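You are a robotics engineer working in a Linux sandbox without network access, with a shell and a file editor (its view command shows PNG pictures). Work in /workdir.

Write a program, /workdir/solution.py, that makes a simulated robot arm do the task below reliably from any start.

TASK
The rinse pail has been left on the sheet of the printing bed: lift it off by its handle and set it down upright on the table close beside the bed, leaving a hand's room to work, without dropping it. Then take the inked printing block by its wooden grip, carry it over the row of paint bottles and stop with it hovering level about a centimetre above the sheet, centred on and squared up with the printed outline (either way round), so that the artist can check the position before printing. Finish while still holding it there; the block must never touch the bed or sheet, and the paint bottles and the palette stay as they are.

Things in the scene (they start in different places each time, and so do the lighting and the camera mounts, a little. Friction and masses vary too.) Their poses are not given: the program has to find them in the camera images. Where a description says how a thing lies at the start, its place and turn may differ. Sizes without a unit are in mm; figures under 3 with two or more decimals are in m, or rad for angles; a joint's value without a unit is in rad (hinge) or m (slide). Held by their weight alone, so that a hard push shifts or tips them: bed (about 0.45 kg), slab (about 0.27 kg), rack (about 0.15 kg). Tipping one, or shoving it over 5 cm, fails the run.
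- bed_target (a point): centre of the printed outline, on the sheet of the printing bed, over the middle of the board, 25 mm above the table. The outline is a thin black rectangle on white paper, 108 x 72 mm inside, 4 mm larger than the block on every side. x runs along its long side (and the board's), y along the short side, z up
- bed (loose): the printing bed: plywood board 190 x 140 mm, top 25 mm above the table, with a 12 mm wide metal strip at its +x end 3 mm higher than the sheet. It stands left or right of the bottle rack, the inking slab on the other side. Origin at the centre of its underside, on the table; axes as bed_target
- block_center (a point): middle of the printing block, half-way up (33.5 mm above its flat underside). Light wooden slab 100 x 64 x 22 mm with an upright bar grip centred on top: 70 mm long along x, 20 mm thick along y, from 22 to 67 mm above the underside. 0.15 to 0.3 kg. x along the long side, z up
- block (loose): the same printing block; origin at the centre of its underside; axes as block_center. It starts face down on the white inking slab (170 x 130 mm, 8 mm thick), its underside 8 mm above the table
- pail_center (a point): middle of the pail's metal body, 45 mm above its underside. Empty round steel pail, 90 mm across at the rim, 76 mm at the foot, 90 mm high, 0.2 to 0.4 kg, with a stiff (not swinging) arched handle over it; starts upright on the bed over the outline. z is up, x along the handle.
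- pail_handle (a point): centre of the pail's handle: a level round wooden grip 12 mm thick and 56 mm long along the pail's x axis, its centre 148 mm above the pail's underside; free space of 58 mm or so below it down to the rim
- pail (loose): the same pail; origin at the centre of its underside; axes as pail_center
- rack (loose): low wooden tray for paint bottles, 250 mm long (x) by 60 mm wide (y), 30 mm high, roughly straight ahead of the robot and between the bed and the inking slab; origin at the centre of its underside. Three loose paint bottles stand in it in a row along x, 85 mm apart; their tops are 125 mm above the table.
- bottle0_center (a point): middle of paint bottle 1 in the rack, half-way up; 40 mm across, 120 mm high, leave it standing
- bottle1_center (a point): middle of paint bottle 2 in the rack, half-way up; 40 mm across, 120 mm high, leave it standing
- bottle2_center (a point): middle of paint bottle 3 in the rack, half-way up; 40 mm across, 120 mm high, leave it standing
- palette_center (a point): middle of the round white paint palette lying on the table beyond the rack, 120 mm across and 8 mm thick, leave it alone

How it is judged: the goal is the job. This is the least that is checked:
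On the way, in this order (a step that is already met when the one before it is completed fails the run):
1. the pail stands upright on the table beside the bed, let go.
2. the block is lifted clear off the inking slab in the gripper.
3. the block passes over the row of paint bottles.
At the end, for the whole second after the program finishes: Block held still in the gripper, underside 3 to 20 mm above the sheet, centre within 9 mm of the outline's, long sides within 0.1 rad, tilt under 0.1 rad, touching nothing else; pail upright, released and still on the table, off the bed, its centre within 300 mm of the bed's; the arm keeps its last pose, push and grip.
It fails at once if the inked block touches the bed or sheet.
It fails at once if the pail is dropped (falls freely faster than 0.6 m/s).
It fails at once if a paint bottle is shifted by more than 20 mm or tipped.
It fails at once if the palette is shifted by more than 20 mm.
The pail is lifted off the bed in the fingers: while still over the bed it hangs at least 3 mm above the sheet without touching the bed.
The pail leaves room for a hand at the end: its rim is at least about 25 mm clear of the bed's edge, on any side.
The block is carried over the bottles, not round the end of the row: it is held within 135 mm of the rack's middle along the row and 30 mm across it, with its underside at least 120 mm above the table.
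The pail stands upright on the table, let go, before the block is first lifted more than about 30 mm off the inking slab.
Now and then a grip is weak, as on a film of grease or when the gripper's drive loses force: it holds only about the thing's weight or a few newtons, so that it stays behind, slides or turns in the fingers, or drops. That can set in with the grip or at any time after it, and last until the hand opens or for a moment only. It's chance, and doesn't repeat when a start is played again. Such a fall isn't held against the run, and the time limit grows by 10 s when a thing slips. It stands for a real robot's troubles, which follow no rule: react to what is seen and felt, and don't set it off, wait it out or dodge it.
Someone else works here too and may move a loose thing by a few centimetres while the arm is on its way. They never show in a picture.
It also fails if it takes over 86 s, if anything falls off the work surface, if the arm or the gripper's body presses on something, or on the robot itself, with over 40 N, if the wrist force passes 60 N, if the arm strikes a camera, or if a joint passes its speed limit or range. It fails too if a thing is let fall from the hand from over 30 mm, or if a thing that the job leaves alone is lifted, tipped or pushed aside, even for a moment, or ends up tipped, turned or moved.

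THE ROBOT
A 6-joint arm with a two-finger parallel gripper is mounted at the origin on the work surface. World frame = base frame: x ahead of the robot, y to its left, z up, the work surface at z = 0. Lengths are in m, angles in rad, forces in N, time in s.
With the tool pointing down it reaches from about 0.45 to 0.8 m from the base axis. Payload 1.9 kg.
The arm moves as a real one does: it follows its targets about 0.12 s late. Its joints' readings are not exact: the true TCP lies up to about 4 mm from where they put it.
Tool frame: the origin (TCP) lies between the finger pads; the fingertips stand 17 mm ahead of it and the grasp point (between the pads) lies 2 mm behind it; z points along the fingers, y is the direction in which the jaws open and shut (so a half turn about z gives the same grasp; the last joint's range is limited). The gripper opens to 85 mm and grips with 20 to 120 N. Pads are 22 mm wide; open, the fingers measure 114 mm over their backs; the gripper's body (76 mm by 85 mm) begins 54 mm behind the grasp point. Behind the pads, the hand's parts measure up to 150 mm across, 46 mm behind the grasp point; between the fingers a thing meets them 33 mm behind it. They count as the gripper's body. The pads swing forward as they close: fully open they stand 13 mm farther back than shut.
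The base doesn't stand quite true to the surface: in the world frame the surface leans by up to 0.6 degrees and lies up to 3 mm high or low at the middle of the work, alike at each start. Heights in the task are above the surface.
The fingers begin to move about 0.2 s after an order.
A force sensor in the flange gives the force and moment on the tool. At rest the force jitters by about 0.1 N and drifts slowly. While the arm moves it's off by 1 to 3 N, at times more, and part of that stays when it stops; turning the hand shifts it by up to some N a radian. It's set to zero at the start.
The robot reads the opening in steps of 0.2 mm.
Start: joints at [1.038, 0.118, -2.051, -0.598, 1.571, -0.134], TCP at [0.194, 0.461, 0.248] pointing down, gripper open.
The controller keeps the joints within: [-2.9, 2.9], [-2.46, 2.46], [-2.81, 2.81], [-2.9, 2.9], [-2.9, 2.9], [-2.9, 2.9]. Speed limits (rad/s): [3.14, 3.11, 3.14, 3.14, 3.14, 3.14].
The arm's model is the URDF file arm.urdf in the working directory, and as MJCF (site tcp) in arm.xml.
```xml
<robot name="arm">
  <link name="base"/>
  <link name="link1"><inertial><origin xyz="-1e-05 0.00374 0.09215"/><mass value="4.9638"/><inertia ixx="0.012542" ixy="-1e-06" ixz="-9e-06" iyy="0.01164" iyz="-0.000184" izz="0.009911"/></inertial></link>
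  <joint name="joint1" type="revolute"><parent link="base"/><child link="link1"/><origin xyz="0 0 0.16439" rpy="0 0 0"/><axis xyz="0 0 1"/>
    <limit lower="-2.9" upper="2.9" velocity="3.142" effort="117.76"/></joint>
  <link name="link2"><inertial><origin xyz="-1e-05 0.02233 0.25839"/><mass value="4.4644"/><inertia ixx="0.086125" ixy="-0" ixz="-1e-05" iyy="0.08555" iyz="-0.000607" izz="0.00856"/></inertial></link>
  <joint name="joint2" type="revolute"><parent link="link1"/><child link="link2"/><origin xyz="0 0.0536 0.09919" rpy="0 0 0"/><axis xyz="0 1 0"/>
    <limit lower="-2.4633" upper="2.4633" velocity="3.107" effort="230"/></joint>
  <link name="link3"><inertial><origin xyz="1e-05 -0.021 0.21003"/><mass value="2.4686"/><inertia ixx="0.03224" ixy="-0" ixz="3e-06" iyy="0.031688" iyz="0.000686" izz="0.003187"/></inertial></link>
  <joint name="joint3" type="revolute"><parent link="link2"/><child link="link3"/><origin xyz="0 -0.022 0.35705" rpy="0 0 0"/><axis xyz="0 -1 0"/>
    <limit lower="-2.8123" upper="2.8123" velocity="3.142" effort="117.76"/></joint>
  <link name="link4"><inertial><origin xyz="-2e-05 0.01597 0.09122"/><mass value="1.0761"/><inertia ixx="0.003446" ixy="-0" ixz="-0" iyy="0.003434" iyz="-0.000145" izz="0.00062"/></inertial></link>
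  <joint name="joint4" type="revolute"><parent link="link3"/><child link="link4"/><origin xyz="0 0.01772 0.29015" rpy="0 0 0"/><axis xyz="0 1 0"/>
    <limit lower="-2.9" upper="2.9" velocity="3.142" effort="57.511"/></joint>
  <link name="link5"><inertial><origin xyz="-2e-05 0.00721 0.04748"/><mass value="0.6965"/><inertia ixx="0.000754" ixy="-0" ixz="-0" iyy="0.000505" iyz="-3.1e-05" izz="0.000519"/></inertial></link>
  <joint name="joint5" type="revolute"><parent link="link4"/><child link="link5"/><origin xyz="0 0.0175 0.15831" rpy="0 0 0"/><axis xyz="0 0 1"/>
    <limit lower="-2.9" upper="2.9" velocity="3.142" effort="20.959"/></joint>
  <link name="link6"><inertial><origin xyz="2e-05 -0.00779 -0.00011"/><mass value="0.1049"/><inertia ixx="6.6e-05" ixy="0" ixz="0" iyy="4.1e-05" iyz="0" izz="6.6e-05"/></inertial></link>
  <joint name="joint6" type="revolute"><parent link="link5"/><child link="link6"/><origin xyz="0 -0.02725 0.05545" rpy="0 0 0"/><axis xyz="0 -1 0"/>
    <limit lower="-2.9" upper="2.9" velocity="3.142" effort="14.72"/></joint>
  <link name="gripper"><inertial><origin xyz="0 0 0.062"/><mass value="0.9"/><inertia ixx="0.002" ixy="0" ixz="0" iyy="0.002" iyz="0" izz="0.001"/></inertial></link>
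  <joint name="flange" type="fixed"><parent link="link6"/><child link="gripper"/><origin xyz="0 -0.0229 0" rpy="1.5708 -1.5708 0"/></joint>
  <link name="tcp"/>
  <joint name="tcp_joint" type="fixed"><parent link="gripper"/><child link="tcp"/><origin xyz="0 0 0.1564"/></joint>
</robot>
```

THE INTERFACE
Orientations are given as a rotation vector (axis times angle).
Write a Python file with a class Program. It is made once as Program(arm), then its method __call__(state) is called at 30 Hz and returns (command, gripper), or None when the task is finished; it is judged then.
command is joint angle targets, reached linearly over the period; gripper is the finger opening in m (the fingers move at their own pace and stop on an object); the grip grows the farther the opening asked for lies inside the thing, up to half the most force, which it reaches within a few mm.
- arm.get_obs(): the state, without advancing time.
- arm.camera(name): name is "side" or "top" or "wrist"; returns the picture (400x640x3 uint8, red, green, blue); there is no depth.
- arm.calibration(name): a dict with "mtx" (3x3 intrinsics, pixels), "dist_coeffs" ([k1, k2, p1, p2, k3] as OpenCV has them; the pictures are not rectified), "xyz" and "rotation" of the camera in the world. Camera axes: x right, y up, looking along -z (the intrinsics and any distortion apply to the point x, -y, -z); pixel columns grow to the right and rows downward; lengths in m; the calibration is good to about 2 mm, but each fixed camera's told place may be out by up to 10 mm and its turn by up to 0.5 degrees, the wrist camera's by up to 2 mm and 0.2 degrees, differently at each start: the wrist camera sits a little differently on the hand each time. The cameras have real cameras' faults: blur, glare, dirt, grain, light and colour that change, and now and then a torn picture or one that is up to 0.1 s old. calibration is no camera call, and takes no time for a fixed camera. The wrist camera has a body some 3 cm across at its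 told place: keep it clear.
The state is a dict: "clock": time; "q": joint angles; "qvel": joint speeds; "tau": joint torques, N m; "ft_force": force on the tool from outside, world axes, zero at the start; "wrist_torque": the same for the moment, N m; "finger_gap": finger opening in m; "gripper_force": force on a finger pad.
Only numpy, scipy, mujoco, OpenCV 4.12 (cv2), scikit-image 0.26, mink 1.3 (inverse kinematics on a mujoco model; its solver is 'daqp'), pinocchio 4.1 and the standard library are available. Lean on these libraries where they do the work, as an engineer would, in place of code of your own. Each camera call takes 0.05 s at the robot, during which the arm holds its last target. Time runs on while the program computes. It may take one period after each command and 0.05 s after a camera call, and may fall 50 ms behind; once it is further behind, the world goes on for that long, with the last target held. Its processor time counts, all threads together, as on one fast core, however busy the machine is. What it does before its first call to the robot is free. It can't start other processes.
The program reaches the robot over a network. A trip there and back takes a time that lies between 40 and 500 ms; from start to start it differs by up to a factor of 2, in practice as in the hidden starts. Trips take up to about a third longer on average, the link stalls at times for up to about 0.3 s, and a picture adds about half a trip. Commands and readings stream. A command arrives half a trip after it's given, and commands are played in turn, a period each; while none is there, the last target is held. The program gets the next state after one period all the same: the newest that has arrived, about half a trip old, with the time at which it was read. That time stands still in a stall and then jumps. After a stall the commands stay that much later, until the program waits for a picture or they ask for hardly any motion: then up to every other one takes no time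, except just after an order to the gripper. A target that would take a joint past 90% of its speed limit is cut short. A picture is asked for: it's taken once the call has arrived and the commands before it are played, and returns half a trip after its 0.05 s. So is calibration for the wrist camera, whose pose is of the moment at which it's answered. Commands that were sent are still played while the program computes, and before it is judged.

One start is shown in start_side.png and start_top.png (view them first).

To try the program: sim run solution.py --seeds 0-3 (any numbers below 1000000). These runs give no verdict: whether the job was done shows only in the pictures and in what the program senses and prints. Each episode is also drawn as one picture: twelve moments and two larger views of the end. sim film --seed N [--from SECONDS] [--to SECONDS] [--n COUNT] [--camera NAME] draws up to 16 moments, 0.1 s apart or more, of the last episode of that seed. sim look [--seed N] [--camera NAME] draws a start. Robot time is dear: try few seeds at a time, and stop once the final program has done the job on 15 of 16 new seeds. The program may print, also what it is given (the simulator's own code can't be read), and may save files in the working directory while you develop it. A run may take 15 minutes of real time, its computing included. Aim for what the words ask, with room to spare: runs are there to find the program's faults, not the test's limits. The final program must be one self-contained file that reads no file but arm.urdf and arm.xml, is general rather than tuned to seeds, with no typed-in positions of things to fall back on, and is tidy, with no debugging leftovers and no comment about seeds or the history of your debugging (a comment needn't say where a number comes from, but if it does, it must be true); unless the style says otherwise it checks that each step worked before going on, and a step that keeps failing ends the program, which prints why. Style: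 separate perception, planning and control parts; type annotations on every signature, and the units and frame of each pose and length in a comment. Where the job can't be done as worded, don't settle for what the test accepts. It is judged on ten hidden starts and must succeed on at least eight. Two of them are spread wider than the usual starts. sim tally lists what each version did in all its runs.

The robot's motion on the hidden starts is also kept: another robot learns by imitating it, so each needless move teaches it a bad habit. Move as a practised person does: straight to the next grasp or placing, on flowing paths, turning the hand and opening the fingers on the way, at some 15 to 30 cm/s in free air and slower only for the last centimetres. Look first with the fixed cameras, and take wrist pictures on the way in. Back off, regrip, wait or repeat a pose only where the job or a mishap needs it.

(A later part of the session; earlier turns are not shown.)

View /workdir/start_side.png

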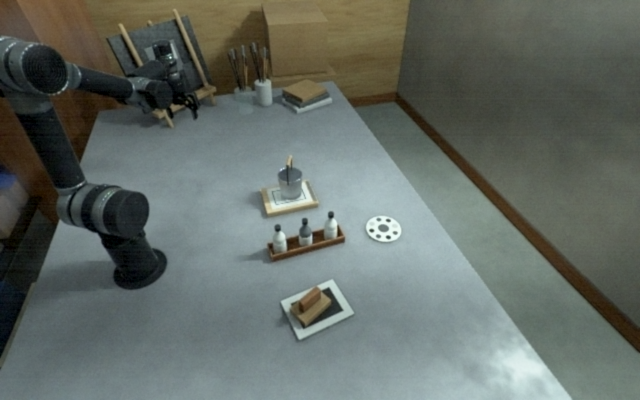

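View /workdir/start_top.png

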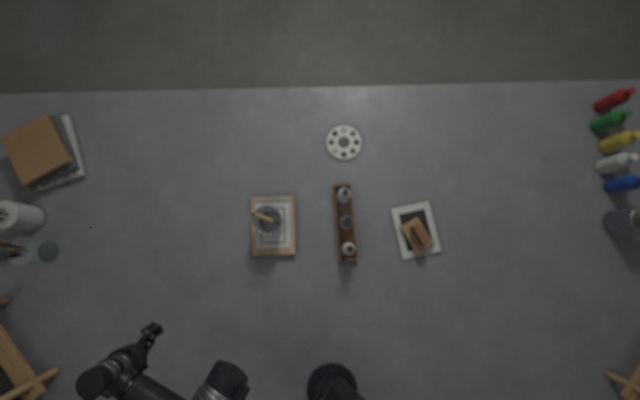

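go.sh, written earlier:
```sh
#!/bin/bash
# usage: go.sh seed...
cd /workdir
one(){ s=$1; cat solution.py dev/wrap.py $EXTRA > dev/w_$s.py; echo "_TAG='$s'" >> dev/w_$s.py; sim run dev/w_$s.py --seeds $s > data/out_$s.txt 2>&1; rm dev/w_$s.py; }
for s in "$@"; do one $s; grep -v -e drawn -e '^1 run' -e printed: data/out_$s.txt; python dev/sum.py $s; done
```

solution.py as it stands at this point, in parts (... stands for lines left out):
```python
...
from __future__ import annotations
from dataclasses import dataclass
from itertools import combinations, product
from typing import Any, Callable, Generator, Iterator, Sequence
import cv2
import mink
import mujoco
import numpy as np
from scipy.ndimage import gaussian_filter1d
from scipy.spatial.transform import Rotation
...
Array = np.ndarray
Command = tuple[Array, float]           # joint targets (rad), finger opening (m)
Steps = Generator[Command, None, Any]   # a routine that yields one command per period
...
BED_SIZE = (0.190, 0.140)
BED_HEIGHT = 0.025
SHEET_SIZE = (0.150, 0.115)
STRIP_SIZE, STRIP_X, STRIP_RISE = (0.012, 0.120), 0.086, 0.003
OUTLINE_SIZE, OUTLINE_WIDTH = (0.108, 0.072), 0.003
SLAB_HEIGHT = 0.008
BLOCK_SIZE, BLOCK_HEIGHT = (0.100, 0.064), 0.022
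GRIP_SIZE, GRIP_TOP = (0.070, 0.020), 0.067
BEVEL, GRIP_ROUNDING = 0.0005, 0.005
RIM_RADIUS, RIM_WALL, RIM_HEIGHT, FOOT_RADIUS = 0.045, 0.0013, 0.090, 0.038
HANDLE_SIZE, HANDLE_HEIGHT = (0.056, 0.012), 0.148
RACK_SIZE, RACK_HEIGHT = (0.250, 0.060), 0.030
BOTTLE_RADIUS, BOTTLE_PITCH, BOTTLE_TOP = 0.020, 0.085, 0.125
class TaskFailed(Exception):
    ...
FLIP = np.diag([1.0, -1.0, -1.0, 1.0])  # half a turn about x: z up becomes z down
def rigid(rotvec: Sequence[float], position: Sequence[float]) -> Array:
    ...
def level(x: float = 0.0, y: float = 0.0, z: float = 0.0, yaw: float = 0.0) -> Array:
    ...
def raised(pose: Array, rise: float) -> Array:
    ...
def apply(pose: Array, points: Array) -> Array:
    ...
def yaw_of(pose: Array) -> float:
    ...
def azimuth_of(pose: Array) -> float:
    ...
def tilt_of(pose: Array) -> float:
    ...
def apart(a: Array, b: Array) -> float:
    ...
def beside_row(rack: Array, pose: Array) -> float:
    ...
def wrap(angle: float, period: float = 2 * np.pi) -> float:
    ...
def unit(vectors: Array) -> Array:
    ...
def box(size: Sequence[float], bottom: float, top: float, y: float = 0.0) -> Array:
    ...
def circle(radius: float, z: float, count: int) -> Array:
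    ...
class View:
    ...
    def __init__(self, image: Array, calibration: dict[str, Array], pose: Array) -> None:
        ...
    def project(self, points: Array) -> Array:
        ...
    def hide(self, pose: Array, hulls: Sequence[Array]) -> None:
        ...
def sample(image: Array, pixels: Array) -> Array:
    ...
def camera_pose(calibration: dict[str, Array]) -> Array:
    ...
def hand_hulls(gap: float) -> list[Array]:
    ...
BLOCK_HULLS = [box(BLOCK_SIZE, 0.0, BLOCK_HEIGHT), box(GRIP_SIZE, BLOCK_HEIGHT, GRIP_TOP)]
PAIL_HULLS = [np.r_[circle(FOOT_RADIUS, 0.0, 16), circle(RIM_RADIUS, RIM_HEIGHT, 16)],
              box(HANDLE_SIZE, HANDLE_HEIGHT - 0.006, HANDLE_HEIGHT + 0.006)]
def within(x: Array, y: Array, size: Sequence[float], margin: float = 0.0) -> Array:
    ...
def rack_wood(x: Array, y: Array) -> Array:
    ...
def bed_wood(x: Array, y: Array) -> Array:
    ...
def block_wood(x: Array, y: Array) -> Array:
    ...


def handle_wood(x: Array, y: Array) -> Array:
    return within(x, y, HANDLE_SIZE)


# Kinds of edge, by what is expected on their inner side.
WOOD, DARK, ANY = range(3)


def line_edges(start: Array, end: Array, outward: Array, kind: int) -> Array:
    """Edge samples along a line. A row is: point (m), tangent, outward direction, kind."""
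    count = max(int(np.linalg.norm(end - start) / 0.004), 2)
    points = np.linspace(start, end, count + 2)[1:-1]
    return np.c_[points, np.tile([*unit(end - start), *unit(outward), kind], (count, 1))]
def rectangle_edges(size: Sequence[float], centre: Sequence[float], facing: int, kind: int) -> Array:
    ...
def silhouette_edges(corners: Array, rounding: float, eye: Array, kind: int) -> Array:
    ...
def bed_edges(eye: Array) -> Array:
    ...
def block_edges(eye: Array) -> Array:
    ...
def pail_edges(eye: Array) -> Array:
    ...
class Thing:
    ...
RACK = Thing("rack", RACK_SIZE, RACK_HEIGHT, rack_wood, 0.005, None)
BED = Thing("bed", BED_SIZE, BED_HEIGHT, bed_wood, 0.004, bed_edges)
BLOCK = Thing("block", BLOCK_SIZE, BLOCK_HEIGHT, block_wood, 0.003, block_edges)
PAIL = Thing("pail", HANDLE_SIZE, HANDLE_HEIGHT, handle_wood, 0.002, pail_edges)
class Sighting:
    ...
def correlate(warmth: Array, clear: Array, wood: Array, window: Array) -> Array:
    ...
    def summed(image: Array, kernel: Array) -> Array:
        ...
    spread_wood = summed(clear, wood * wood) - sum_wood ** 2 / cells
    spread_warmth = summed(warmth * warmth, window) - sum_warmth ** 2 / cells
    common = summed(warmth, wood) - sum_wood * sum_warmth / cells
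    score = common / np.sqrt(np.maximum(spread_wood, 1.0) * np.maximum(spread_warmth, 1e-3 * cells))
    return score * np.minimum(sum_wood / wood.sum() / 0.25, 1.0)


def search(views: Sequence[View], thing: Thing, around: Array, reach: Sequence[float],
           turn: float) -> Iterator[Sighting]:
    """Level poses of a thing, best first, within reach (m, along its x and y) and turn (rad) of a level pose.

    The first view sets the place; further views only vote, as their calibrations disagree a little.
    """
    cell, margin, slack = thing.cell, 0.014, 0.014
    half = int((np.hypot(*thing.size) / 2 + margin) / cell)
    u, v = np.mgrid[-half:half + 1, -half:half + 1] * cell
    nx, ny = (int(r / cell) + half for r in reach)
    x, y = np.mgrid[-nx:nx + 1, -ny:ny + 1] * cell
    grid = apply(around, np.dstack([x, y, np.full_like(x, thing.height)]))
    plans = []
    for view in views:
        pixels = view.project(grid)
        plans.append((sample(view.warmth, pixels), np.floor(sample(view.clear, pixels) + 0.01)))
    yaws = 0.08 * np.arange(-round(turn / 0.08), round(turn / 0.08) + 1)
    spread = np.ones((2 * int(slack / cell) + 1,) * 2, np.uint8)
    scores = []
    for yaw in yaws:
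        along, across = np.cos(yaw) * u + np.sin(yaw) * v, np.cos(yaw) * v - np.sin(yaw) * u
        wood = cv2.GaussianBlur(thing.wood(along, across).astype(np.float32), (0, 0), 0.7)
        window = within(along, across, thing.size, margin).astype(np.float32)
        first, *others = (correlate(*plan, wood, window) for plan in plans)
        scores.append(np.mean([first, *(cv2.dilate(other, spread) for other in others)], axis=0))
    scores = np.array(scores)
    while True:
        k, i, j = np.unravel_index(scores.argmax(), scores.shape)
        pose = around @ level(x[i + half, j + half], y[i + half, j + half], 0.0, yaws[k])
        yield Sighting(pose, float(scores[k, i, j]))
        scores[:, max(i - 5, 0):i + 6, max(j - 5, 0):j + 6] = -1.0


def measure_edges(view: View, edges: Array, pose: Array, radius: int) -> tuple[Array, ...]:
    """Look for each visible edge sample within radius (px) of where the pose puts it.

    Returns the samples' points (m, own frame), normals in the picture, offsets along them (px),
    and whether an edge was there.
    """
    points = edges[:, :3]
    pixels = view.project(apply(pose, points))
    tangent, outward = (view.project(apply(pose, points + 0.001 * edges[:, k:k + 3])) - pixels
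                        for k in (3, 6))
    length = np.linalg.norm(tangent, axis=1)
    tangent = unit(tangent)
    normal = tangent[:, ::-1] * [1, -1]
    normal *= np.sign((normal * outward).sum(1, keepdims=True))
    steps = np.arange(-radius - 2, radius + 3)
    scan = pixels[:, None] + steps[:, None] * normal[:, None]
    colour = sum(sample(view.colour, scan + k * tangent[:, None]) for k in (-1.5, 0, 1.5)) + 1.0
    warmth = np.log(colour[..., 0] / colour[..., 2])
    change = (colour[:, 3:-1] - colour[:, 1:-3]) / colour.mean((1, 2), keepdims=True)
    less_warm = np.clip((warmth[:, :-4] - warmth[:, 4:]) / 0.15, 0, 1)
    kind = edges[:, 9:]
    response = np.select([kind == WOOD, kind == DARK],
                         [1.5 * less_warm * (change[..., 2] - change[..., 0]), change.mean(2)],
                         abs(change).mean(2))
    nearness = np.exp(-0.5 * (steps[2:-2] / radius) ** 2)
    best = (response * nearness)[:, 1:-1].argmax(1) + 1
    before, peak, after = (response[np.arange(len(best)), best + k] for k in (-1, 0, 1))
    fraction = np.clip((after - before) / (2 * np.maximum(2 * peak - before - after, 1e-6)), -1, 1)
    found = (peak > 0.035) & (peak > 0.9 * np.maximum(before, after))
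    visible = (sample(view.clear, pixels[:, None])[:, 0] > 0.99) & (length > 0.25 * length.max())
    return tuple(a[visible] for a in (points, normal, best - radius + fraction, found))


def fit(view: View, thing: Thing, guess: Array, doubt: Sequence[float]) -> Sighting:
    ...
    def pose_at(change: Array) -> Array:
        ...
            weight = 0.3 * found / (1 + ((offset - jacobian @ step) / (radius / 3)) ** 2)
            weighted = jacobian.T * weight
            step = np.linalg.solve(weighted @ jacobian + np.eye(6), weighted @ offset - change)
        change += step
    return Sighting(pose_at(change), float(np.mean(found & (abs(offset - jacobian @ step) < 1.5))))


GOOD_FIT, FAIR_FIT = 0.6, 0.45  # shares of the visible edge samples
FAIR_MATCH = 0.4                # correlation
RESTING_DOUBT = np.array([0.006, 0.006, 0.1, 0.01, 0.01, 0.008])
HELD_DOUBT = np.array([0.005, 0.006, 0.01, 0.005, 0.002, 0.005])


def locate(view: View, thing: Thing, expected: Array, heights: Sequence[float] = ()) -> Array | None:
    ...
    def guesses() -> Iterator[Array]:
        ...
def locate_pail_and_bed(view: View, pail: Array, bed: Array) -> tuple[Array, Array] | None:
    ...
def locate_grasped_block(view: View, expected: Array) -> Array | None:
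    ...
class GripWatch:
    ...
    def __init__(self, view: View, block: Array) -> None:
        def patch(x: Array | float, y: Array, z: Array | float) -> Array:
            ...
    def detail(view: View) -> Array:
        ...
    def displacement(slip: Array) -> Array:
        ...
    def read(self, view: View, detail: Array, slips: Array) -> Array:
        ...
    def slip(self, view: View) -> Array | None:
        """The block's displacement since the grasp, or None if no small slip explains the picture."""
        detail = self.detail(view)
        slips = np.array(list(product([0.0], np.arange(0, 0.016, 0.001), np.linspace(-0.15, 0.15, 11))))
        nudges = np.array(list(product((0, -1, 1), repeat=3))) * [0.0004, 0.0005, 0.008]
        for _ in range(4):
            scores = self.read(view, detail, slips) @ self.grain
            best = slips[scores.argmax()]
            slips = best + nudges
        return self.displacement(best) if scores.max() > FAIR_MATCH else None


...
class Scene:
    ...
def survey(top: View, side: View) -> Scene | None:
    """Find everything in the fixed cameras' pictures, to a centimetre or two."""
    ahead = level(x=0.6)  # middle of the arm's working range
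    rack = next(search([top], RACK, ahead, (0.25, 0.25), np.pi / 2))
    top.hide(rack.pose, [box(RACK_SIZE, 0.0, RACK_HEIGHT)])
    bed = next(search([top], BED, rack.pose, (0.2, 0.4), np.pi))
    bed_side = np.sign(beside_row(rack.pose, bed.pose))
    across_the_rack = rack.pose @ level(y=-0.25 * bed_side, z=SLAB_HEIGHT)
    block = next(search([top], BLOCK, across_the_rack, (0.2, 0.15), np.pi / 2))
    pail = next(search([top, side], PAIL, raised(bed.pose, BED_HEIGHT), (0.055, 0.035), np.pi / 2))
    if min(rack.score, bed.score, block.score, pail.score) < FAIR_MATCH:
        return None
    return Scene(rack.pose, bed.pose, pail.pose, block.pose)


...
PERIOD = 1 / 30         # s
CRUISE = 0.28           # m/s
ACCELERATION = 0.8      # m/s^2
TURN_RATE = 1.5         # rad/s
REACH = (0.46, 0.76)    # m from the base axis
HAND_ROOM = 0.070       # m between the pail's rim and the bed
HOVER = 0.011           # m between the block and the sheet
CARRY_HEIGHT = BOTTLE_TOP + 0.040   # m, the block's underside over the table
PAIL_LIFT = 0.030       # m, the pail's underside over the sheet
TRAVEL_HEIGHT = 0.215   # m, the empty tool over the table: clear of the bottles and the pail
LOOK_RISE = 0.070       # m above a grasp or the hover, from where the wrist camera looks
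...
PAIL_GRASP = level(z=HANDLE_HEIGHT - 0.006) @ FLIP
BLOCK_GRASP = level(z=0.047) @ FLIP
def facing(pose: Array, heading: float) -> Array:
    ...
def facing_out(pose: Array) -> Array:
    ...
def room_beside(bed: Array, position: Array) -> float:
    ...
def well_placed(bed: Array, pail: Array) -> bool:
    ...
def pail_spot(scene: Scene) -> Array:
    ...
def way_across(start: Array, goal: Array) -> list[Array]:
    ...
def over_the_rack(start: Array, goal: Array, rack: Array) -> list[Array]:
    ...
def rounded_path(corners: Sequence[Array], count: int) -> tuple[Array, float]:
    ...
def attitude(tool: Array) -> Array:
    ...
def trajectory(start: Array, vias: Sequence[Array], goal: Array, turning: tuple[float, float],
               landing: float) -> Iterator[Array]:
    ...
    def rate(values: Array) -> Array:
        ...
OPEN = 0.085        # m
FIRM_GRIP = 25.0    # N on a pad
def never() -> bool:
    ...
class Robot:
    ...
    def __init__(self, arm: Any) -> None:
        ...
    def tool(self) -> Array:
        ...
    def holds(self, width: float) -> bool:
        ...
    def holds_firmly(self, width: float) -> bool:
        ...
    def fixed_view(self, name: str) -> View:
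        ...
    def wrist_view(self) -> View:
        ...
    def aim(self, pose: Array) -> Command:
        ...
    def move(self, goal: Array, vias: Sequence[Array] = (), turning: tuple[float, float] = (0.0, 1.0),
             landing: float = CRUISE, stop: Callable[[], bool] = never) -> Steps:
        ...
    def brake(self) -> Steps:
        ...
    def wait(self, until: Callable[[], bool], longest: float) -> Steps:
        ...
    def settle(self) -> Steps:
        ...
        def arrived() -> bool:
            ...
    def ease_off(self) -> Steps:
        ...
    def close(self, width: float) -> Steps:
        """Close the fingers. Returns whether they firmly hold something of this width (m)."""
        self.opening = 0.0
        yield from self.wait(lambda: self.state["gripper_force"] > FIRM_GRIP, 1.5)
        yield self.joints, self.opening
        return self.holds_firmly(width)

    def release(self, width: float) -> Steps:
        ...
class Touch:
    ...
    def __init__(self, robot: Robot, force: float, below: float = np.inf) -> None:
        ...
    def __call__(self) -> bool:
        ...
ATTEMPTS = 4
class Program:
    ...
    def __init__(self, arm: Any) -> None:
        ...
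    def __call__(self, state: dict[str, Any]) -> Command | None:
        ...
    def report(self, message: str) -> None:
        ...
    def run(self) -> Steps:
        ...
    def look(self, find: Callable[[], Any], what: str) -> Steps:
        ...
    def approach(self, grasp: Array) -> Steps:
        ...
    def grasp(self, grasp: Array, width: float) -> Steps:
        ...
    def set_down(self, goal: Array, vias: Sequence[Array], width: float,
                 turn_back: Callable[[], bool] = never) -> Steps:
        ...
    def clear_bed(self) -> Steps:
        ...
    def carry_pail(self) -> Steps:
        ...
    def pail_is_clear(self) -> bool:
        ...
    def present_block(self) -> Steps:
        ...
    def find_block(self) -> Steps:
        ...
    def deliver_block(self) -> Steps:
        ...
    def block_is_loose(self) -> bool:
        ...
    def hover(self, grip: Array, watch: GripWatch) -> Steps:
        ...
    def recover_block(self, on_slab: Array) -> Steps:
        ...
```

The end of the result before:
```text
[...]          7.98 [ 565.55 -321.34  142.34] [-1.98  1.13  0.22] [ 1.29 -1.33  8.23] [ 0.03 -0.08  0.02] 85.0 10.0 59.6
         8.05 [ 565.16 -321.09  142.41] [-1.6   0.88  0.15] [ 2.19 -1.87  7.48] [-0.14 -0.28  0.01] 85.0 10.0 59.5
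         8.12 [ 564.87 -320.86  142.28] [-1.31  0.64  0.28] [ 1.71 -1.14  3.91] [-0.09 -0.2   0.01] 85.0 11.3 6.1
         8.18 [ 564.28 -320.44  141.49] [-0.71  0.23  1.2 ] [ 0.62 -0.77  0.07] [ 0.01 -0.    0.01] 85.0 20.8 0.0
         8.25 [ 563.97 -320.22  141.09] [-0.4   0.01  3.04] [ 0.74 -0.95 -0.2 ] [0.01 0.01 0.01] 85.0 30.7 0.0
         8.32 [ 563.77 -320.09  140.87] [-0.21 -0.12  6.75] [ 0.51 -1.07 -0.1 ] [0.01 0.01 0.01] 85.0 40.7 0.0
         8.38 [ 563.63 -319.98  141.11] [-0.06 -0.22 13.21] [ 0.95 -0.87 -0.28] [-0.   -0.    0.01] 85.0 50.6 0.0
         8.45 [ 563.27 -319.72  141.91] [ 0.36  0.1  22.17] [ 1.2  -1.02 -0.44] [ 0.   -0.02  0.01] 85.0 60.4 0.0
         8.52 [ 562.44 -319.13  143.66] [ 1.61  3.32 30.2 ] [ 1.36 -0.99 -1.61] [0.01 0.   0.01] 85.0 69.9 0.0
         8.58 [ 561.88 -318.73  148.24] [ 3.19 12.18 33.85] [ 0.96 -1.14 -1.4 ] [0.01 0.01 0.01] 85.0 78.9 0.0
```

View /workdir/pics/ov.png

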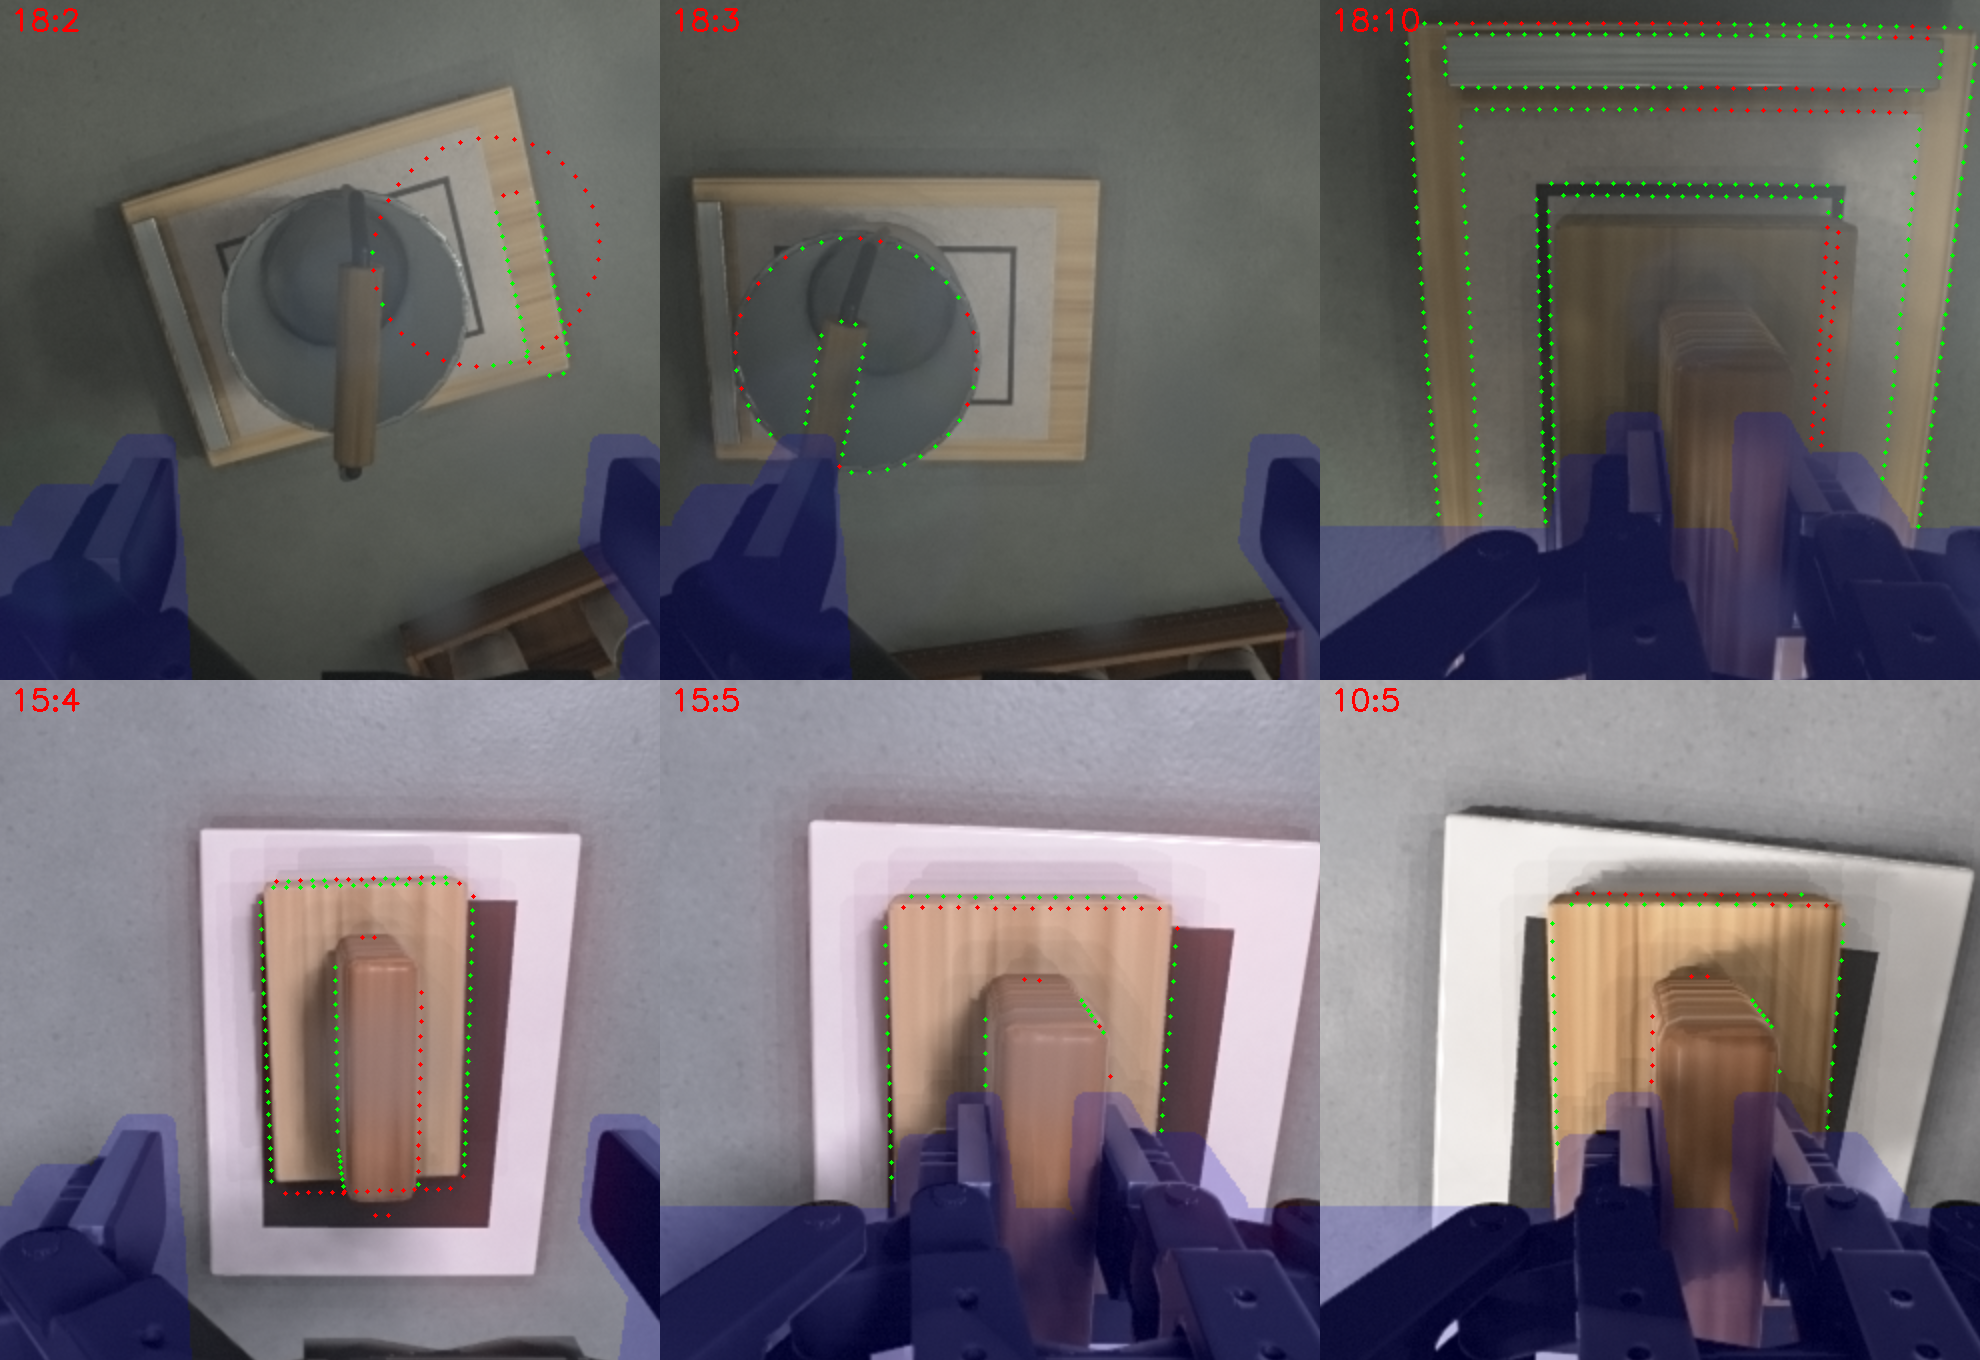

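```bash
cd /workdir; python - <<'E'
exec(open('dev/ed.py').read())
rep('''def search(''','''def roundness(view: View, grid: Array, cell: float, half: int) -> Array:
    """How well the picture's edges follow a pail's rim centred on each point of a level grid (m).

    cell is the grid's pitch (m); the outer half cells on every side are left out.
    """
    pixels = view.project(grid)
    shade = np.log(sample(view.colour, pixels).mean(2) + 1.0)
    slope = cv2.Sobel(shade, cv2.CV_32F, 0, 1) + 1j * cv2.Sobel(shade, cv2.CV_32F, 1, 0)
    direction = slope ** 2 / (abs(slope) ** 2 + 0.1 ** 2) * sample(view.clear, pixels)
    u, v = np.mgrid[-half:half + 1, -half:half + 1] * cell
    ring = np.exp(-0.5 * ((np.hypot(u, v) - RIM_RADIUS) / cell) ** 2)
    radial = np.exp(2j * np.arctan2(v, u)) * ring / ring.sum()
    return sum(cv2.matchTemplate(part(direction).astype(np.float32), part(radial).astype(np.float32), cv2.TM_CCORR)
               for part in (np.real, np.imag))


def search(''')
rep("half = int((np.hypot(*thing.size) / 2 + margin) / cell)","half = int((max(np.hypot(*thing.size) / 2, RIM_RADIUS - 0.008) + margin) / cell)")
rep('''    scores = np.array(scores)
''','''    scores = np.array(scores)
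    if thing is PAIL:  # the handle alone can be mistaken for the bed's wooden border
        scores = (scores + roundness(views[0], grid + [0, 0, RIM_HEIGHT - thing.height], cell, half)) / 2
''')
rep("[1.5 * less_warm * (change[..., 2] - change[..., 0]), change.mean(2)]","[less_warm * (KC * (change[..., 2] - change[..., 0]) + KL * abs(change).mean(2)), change.mean(2)]")
rep("WOOD, DARK, ANY = range(3)","WOOD, DARK, ANY = range(3)\nKC,KL,KG=1.5,0,.15")
rep("/ 0.15, 0, 1)","/ KG, 0, 1)")
save()
E
cat > dev/ev.py <<'E'
import sys,pickle,glob,time; sys.path.insert(0,'.')
import solution as S; from solution import *
np.set_printoptions(precision=1,suppress=True,linewidth=220)
def mk(p):
    v=View(p[2],p[3],p[4]); v.hide(p[6],hand_hulls(p[5]['finger_gap'])); return v
R=[]
for f in sorted(glob.glob('data/run_*.pkl')):
    log,pics,fits,first=pickle.load(open(f,'rb'))
    W=[p for p in pics if p[1]=='wrist']; blk=[n for n,name,sc,T in fits if name=='block']
    n=blk[0]; held=pics[n+1] if pics[n+1][6][2,3]<.07 else None
    bed=[T for n_,name,sc,T in fits if name=='bed'][-1]
    R.append((f[9:-4],first,W[0],pics[n],held,bed,pics))
if 'pail' in sys.argv:
  for name,first,pp,pb,ph,bed,pics in R:
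    v=mk(pp); m=search([v],PAIL,first['pail'],(.05,.05),.32); a=next(m)
    b=a
    while apart(a.pose,b.pose)<.02: b=next(m)
    f=fit(v,PAIL,a.pose,RESTING_DOUBT); vs=[View(*p[2:5]) for p in pics[:2]]
    t=next(search(vs,PAIL,raised(first['bed'],.025),(.055,.035),np.pi/2))
    top=[p for p in pics if p[1]=='top'][1]; sp=level(*pail_spot(Scene(first['rack'],bed,f.pose,None))[:2],0,yaw_of(f.pose)); c=next(search([View(*top[2:5])],PAIL,sp,(.06,.06),.3))
    print(name,'wrist %.2f 2nd %.2f fit %.2f | survey %.2f off %.0f yaw %.2f | check %.2f off %.0f'%(a.score,b.score,f.score,t.score,1e3*apart(t.pose,f.pose),wrap(yaw_of(t.pose)-yaw_of(f.pose),np.pi),c.score,1e3*apart(c.pose,sp)))
else:
  for S.KC,S.KL,S.KG in((1.5,0,.15),(1,.5,.15),(.7,1,.15),(.7,1,.3),(0,1.5,.15),(.5,1.5,.25)):
    E=[];Sc=[]
    for name,first,pp,pb,ph,bed,pics in R:
        if ph is None: continue
        v=mk(pb); g=next(search([v],BLOCK,first['block'],(.05,.05),.32)).pose; a=fit(v,BLOCK,g,RESTING_DOUBT)
        b=fit(mk(ph),BLOCK,level(*ph[6][:2,3],a.pose[2,3],yaw_of(ph[6])),HELD_DOUBT)
        ref=bed[2,3]+.008+.002*np.sign(bed[1,3]); E.append([(a.pose[2,3]-ref)*1e3,(b.pose[2,3]-ref)*1e3]); Sc.append([a.score,b.score])
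    E=np.array(E); print(S.KC,S.KL,S.KG,'mean',E.mean(0),'std',E.std(0),'min score',100*np.min(Sc,0)); print(E.T)
E
python dev/ev.py pail; python dev/ev.py
```

```text
10 wrist 0.65 2nd 0.31 fit 0.88 | survey 0.64 off 9 yaw 0.03 | check 0.05 off 48
11 wrist 0.62 2nd 0.34 fit 0.85 | survey 0.57 off 13 yaw -0.14 | check 0.06 off 82
12 wrist 0.69 2nd 0.45 fit 0.76 | survey 0.69 off 5 yaw 0.02 | check 0.64 off 13
13 wrist 0.67 2nd 0.34 fit 0.81 | survey 0.76 off 19 yaw -0.03 | check 0.67 off 16
14 wrist 0.67 2nd 0.37 fit 0.79 | survey 0.75 off 9 yaw 0.06 | check 0.68 off 8
15 wrist 0.65 2nd 0.46 fit 0.88 | survey 0.71 off 7 yaw 0.01 | check 0.68 off 7
16 wrist 0.60 2nd 0.43 fit 0.81 | survey 0.70 off 5 yaw -0.03 | check 0.65 off 9
17 wrist 0.70 2nd 0.35 fit 0.83 | survey 0.71 off 10 yaw 0.03 | check 0.66 off 10
18 wrist 0.57 2nd 0.49 fit 0.81 | survey 0.63 off 11 yaw 0.01 | check 0.61 off 12
19 wrist 0.62 2nd 0.39 fit 0.79 | survey 0.74 off 15 yaw 0.04 | check 0.63 off 11
3 wrist 0.69 2nd 0.39 fit 0.92 | survey 0.72 off 10 yaw 0.02 | check 0.67 off 13
4 wrist 0.70 2nd 0.37 fit 0.82 | survey 0.61 off 3 yaw 0.04 | check 0.62 off 3
5 wrist 0.71 2nd 0.32 fit 0.85 | survey 0.76 off 4 yaw -0.03 | check 0.67 off 8
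6 wrist 0.60 2nd 0.37 fit 0.85 | survey 0.51 off 3 yaw -0.04 | check 0.66 off 0
7 wrist 0.66 2nd 0.36 fit 0.71 | survey 0.68 off 9 yaw 0.03 | check 0.65 off 6
8 wrist 0.65 2nd 0.33 fit 0.88 | survey 0.61 off 10 yaw -0.12 | check 0.62 off 12
9 wrist 0.64 2nd 0.32 fit 0.85 | survey 0.74 off 15 yaw -0.14 | check 0.62 off 15
1.5 0 0.15 mean [1.9 1.3] std [2.8 2.3] min score [67.4 68.1]
[[ 3.2  2.9  4.9  2.9  8.5  1.6 -2.8 -0.4  1.2  4.7 -0.1 -0.6 -1.1  1.2]
 [-1.9  3.3  4.5  3.1  3.7  1.3 -4.1  0.9  0.4  4.4  0.6  0.9 -0.6  1.4]]
1 0.5 0.15 mean [1.3 1.4] std [2.4 1.9] min score [74.8 73.2]
[[ 2.   2.7  4.2  0.3  7.2  0.3 -2.4 -0.4  0.7  4.1 -0.4 -0.6  0.9  0.2]
 [ 1.6  3.   3.5  1.8  3.5  0.9 -4.1  0.5  2.4  3.6  0.6  0.7  1.3  1. ]]
0.7 1 0.15 mean [1.7 1.7] std [1.8 1.1] min score [72.9 73. ]
[[ 1.6  2.5  4.   0.3  4.7  0.   3.1 -0.3  1.3  4.2  0.2 -0.6  2.6  0.1]
 [ 1.4  2.9  3.3  1.5  2.4 -0.6  1.7  0.5  2.5  3.4  1.1  0.5  1.5  1.1]]
0.7 1 0.3 mean [1.8 2.1] std [1.6 1.2] min score [60.7 69. ]
[[ 2.6  2.8  4.3  0.9  1.   0.5  4.4 -0.2  1.7  4.3  0.8 -0.1  2.2  0.6]
 [ 1.8  3.   3.7  1.8  3.8  0.4  3.   0.6  2.5  3.8  1.4  0.8  1.7  0.8]]
0 1.5 0.15 mean [1.5 1.5] std [1.4 1.2] min score [71.9 70.3]
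[[ 1.3  2.4  3.6  0.2  2.3 -0.1  1.7 -0.   1.3  4.   0.6 -0.3  3.3  0.1]
 [ 1.3  2.8  3.1  1.3  1.7 -1.4  1.2  0.5  2.4  3.1  1.3  0.4  1.6  1.6]]
0.5 1.5 0.25 mean [1.7 1.6] std [1.4 1.4] min score [66.7 70.4]
[[ 2.3  2.7  4.   0.4  2.3  0.4  3.3 -0.   1.5  3.9  0.8 -0.1  2.6  0.4]
 [ 1.7  3.   3.5  1.6  3.5 -0.3 -1.   0.6  2.5  3.5  1.4  0.7  1.7  0.6]]
```

```bash
cd /workdir; python - <<'E'
exec(open('dev/ed.py').read())
rep("\nKC,KL,KG=1.5,0,.15","")
rep("/ KG, 0, 1)","/ 0.15, 0, 1)")
between("    response = np.select(","    nearness =",'''    gate = np.select([kind == WOOD, kind == DARK], [less_warm, change.sum(2) > 0], 1.0)
    response = gate * np.linalg.norm(change, axis=2)
''')
rep("found = (peak > 0.035)","found = (peak > 0.045)")
rep("GOOD_FIT, FAIR_FIT = 0.6, 0.45 ","GOOD_FIT, FAIR_FIT = 0.65, 0.55")
rep("(0.055, 0.035), np.pi / 2))","(0.06, 0.045), np.pi / 2))")
rep('''        return self.displacement(best) if scores.max() > FAIR_MATCH else None
''','''        if scores.max() < FAIR_MATCH:
            return None
        unmoved = self.read(view, detail, np.zeros((1, 3)))[0] @ self.grain
        return self.displacement(best) if scores.max() > unmoved + 0.1 else np.eye(4)
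''')
rep('''self.wait(lambda: self.state["gripper_force"] > FIRM_GRIP, 1.5)''','''self.wait(lambda: self.state["gripper_force"] > FIRM_GRIP or self.state["finger_gap"] < width / 2, 1.5)''')
rep("> 0.0018","> 0.002")
save()
E
python dev/ev.py pail | cut -c1-40 | tr '\n' ';'
cat > dev/inj.py <<'E'

_P2=Program
class Program(_P2):
    left=None
    def __call__(s,st):
        r=super().__call__(st)
        if r is None: return r
        what,d=_INJ[_TAG]
        if s.left is None and r[1]==0 and st['gripper_force']>40 and (st['finger_gap']>.016)==(what=='block'):
            if not hasattr(s,'p0'): s.p0=s.robot.target
            if np.linalg.norm((s.robot.target-s.p0)[:3,3])>d: s.left=6; print('inject',st['clock'])
        if s.left: s.left-=1; return r[0],st['finger_gap']+.004
        return r
_INJ={'18':('pail',.07),'15':('block',.02),'10':('block',.44),'6':('pail',.015),'4':('block',.08)}
E
EXTRA=dev/inj.py dev/go.sh 18 15 10
```

```text
10 wrist 0.65 2nd 0.31 fit 0.89 | survey;11 wrist 0.62 2nd 0.34 fit 0.83 | survey;12 wrist 0.69 2nd 0.45 fit 0.78 | survey;13 wrist 0.67 2nd 0.34 fit 0.85 | survey;14 wrist 0.67 2nd 0.37 fit 0.65 | survey;15 wrist 0.65 2nd 0.46 fit 0.85 | survey;16 wrist 0.60 2nd 0.43 fit 0.75 | survey;17 wrist 0.70 2nd 0.35 fit 0.82 | survey;18 wrist 0.57 2nd 0.49 fit 0.75 | survey;19 wrist 0.62 2nd 0.39 fit 0.68 | survey;3 wrist 0.69 2nd 0.39 fit 0.92 | survey ;4 wrist 0.70 2nd 0.37 fit 0.71 | survey ;5 wrist 0.71 2nd 0.32 fit 0.81 | survey ;6 wrist 0.60 2nd 0.37 fit 0.86 | survey ;7 wrist 0.66 2nd 0.36 fit 0.64 | survey ;8 wrist 0.65 2nd 0.33 fit 0.68 | survey ;9 wrist 0.64 2nd 0.32 fit 0.82 | survey ;seed 18: ran (11.48 s, 1.25 s of it while the program computed)
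  peaks (forces smoothed over 0.04 s; joint_speed as a share of its limit): {'wrist_N': 3.98, 'joint_speed': 0.32}
    inject 6.9
      8.0 s  the pail slipped in the fingers
     10.0 s  giving up: cannot find the pail standing upright
    FITS 2:pail 0.75 (-6 -9 z25.9) 2:bed 0.95 (-0 -9 z-4.2) 3:pail 0.00 (-58 -143 z20.8) 3:pail 0.46 (-18 -38 z2.5) 3:pail 0.38 (2 -38 z-1.9) 3:pail 0.00 (-76 -23 z-4.2) 3:pail 0.54 (-23 -51 z18.8) 3:pail 0.49 (-9 -61 z26.2) 3:pail 0.25 (52 -235 z16.9) 4:pail 0.00 (1 -123 z20.8) 4:pail 0.32 (-19 -39 z1.8) 4:pail 0.35 (3 -40 z-0.6) 4:pail 0.29 (-18 -122 z-8.1) 4:pail 0.44 (-22 -51 z15.9) 4:pail 0.42 (-7 -58 z22.5) 4:pail 0.29 (-28 -130 z23.3) 5:pail 0.00 (1 -123 z20.8) 5:pail 0.46 (-19 -37 z-0.1) 5:pail 0.38 (3 -40 z-0.5) 5:pail 0.00 (-76 -23 z-4.2) 5:pail 0.44 (-22 -53 z17.0) 5:pail 0.39 (-6 -58 z21.7) 5:pail 0.00 (-75 -51 z20.8) 6:pail 0.24 (3 -119 z19.0)
    weak force at [6.2333, 6.2667, 6.3] .. [7.3333, 7.3667, 7.4] 11
seed 15: ran (21.86 s, 0.64 s of it while the program computed)
  peaks (forces smoothed over 0.04 s; joint_speed as a share of its limit): {'wrist_N': 10.95, 'joint_speed': 0.27}
     10.3 s  the pail stands 73 mm from the bed
    inject 12.5083
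     12.9 s  the block is badly held: putting it back for a new grip
     13.6 s  the block slipped from the fingers
     20.5 s  the block hovers 12.4 mm above the sheet, 1.1 mm and 0.002 rad off the outline
    FITS 2:pail 0.86 (-3 -6 z12.3) 2:bed 0.89 (-1 -4 z-5.4) 4:block 0.78 (1 -4 z11.8) 5:held 0.74 [0.3 0.7 -4.6 p0.00] 6:block 0.93 (-3 7 z6.0) 7:held 0.83 [0.0 0.4 -1.1 p0.00] 8:bed 1.00 (1 -4 z-5.2) 9:bed 0.98 (1 -4 z-6.6)
    weak force at [4.4833, 4.5167, 4.55] .. [13.0417, 13.075, 15.9333] 9
seed 10: ran (23.93 s, 0.68 s of it while the program computed)
  peaks (forces smoothed over 0.04 s; joint_speed as a share of its limit): {'wrist_N': 14.29, 'joint_speed': 0.49}
     10.4 s  the pail stands 73 mm from the bed
    inject 14.6083
     15.0 s  the block is badly held: putting it back for a new grip
     15.8 s  the block slipped from the fingers
     22.5 s  the block hovers 11.1 mm above the sheet, 0.8 mm and 0.001 rad off the outline
    FITS 2:pail 0.90 (-9 -2 z9.1) 2:bed 1.00 (-2 -3 z-8.8) 4:block 0.70 (1 -4 z4.0) 5:held 0.91 [1.0 0.4 -0.2 p0.00] 6:block 0.80 (31 500 z15.4) 7:block 0.92 (32 501 z16.7) 8:held 0.97 [0.6 -0.3 -0.3 p0.00] 9:bed 0.99 (-1 -3 z-8.0) 10:bed 0.97 (-2 -3 z-8.0)
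    weak force at [4.5417, 4.575, 15.1083] .. [15.1417, 15.175, 15.2083] 6
```

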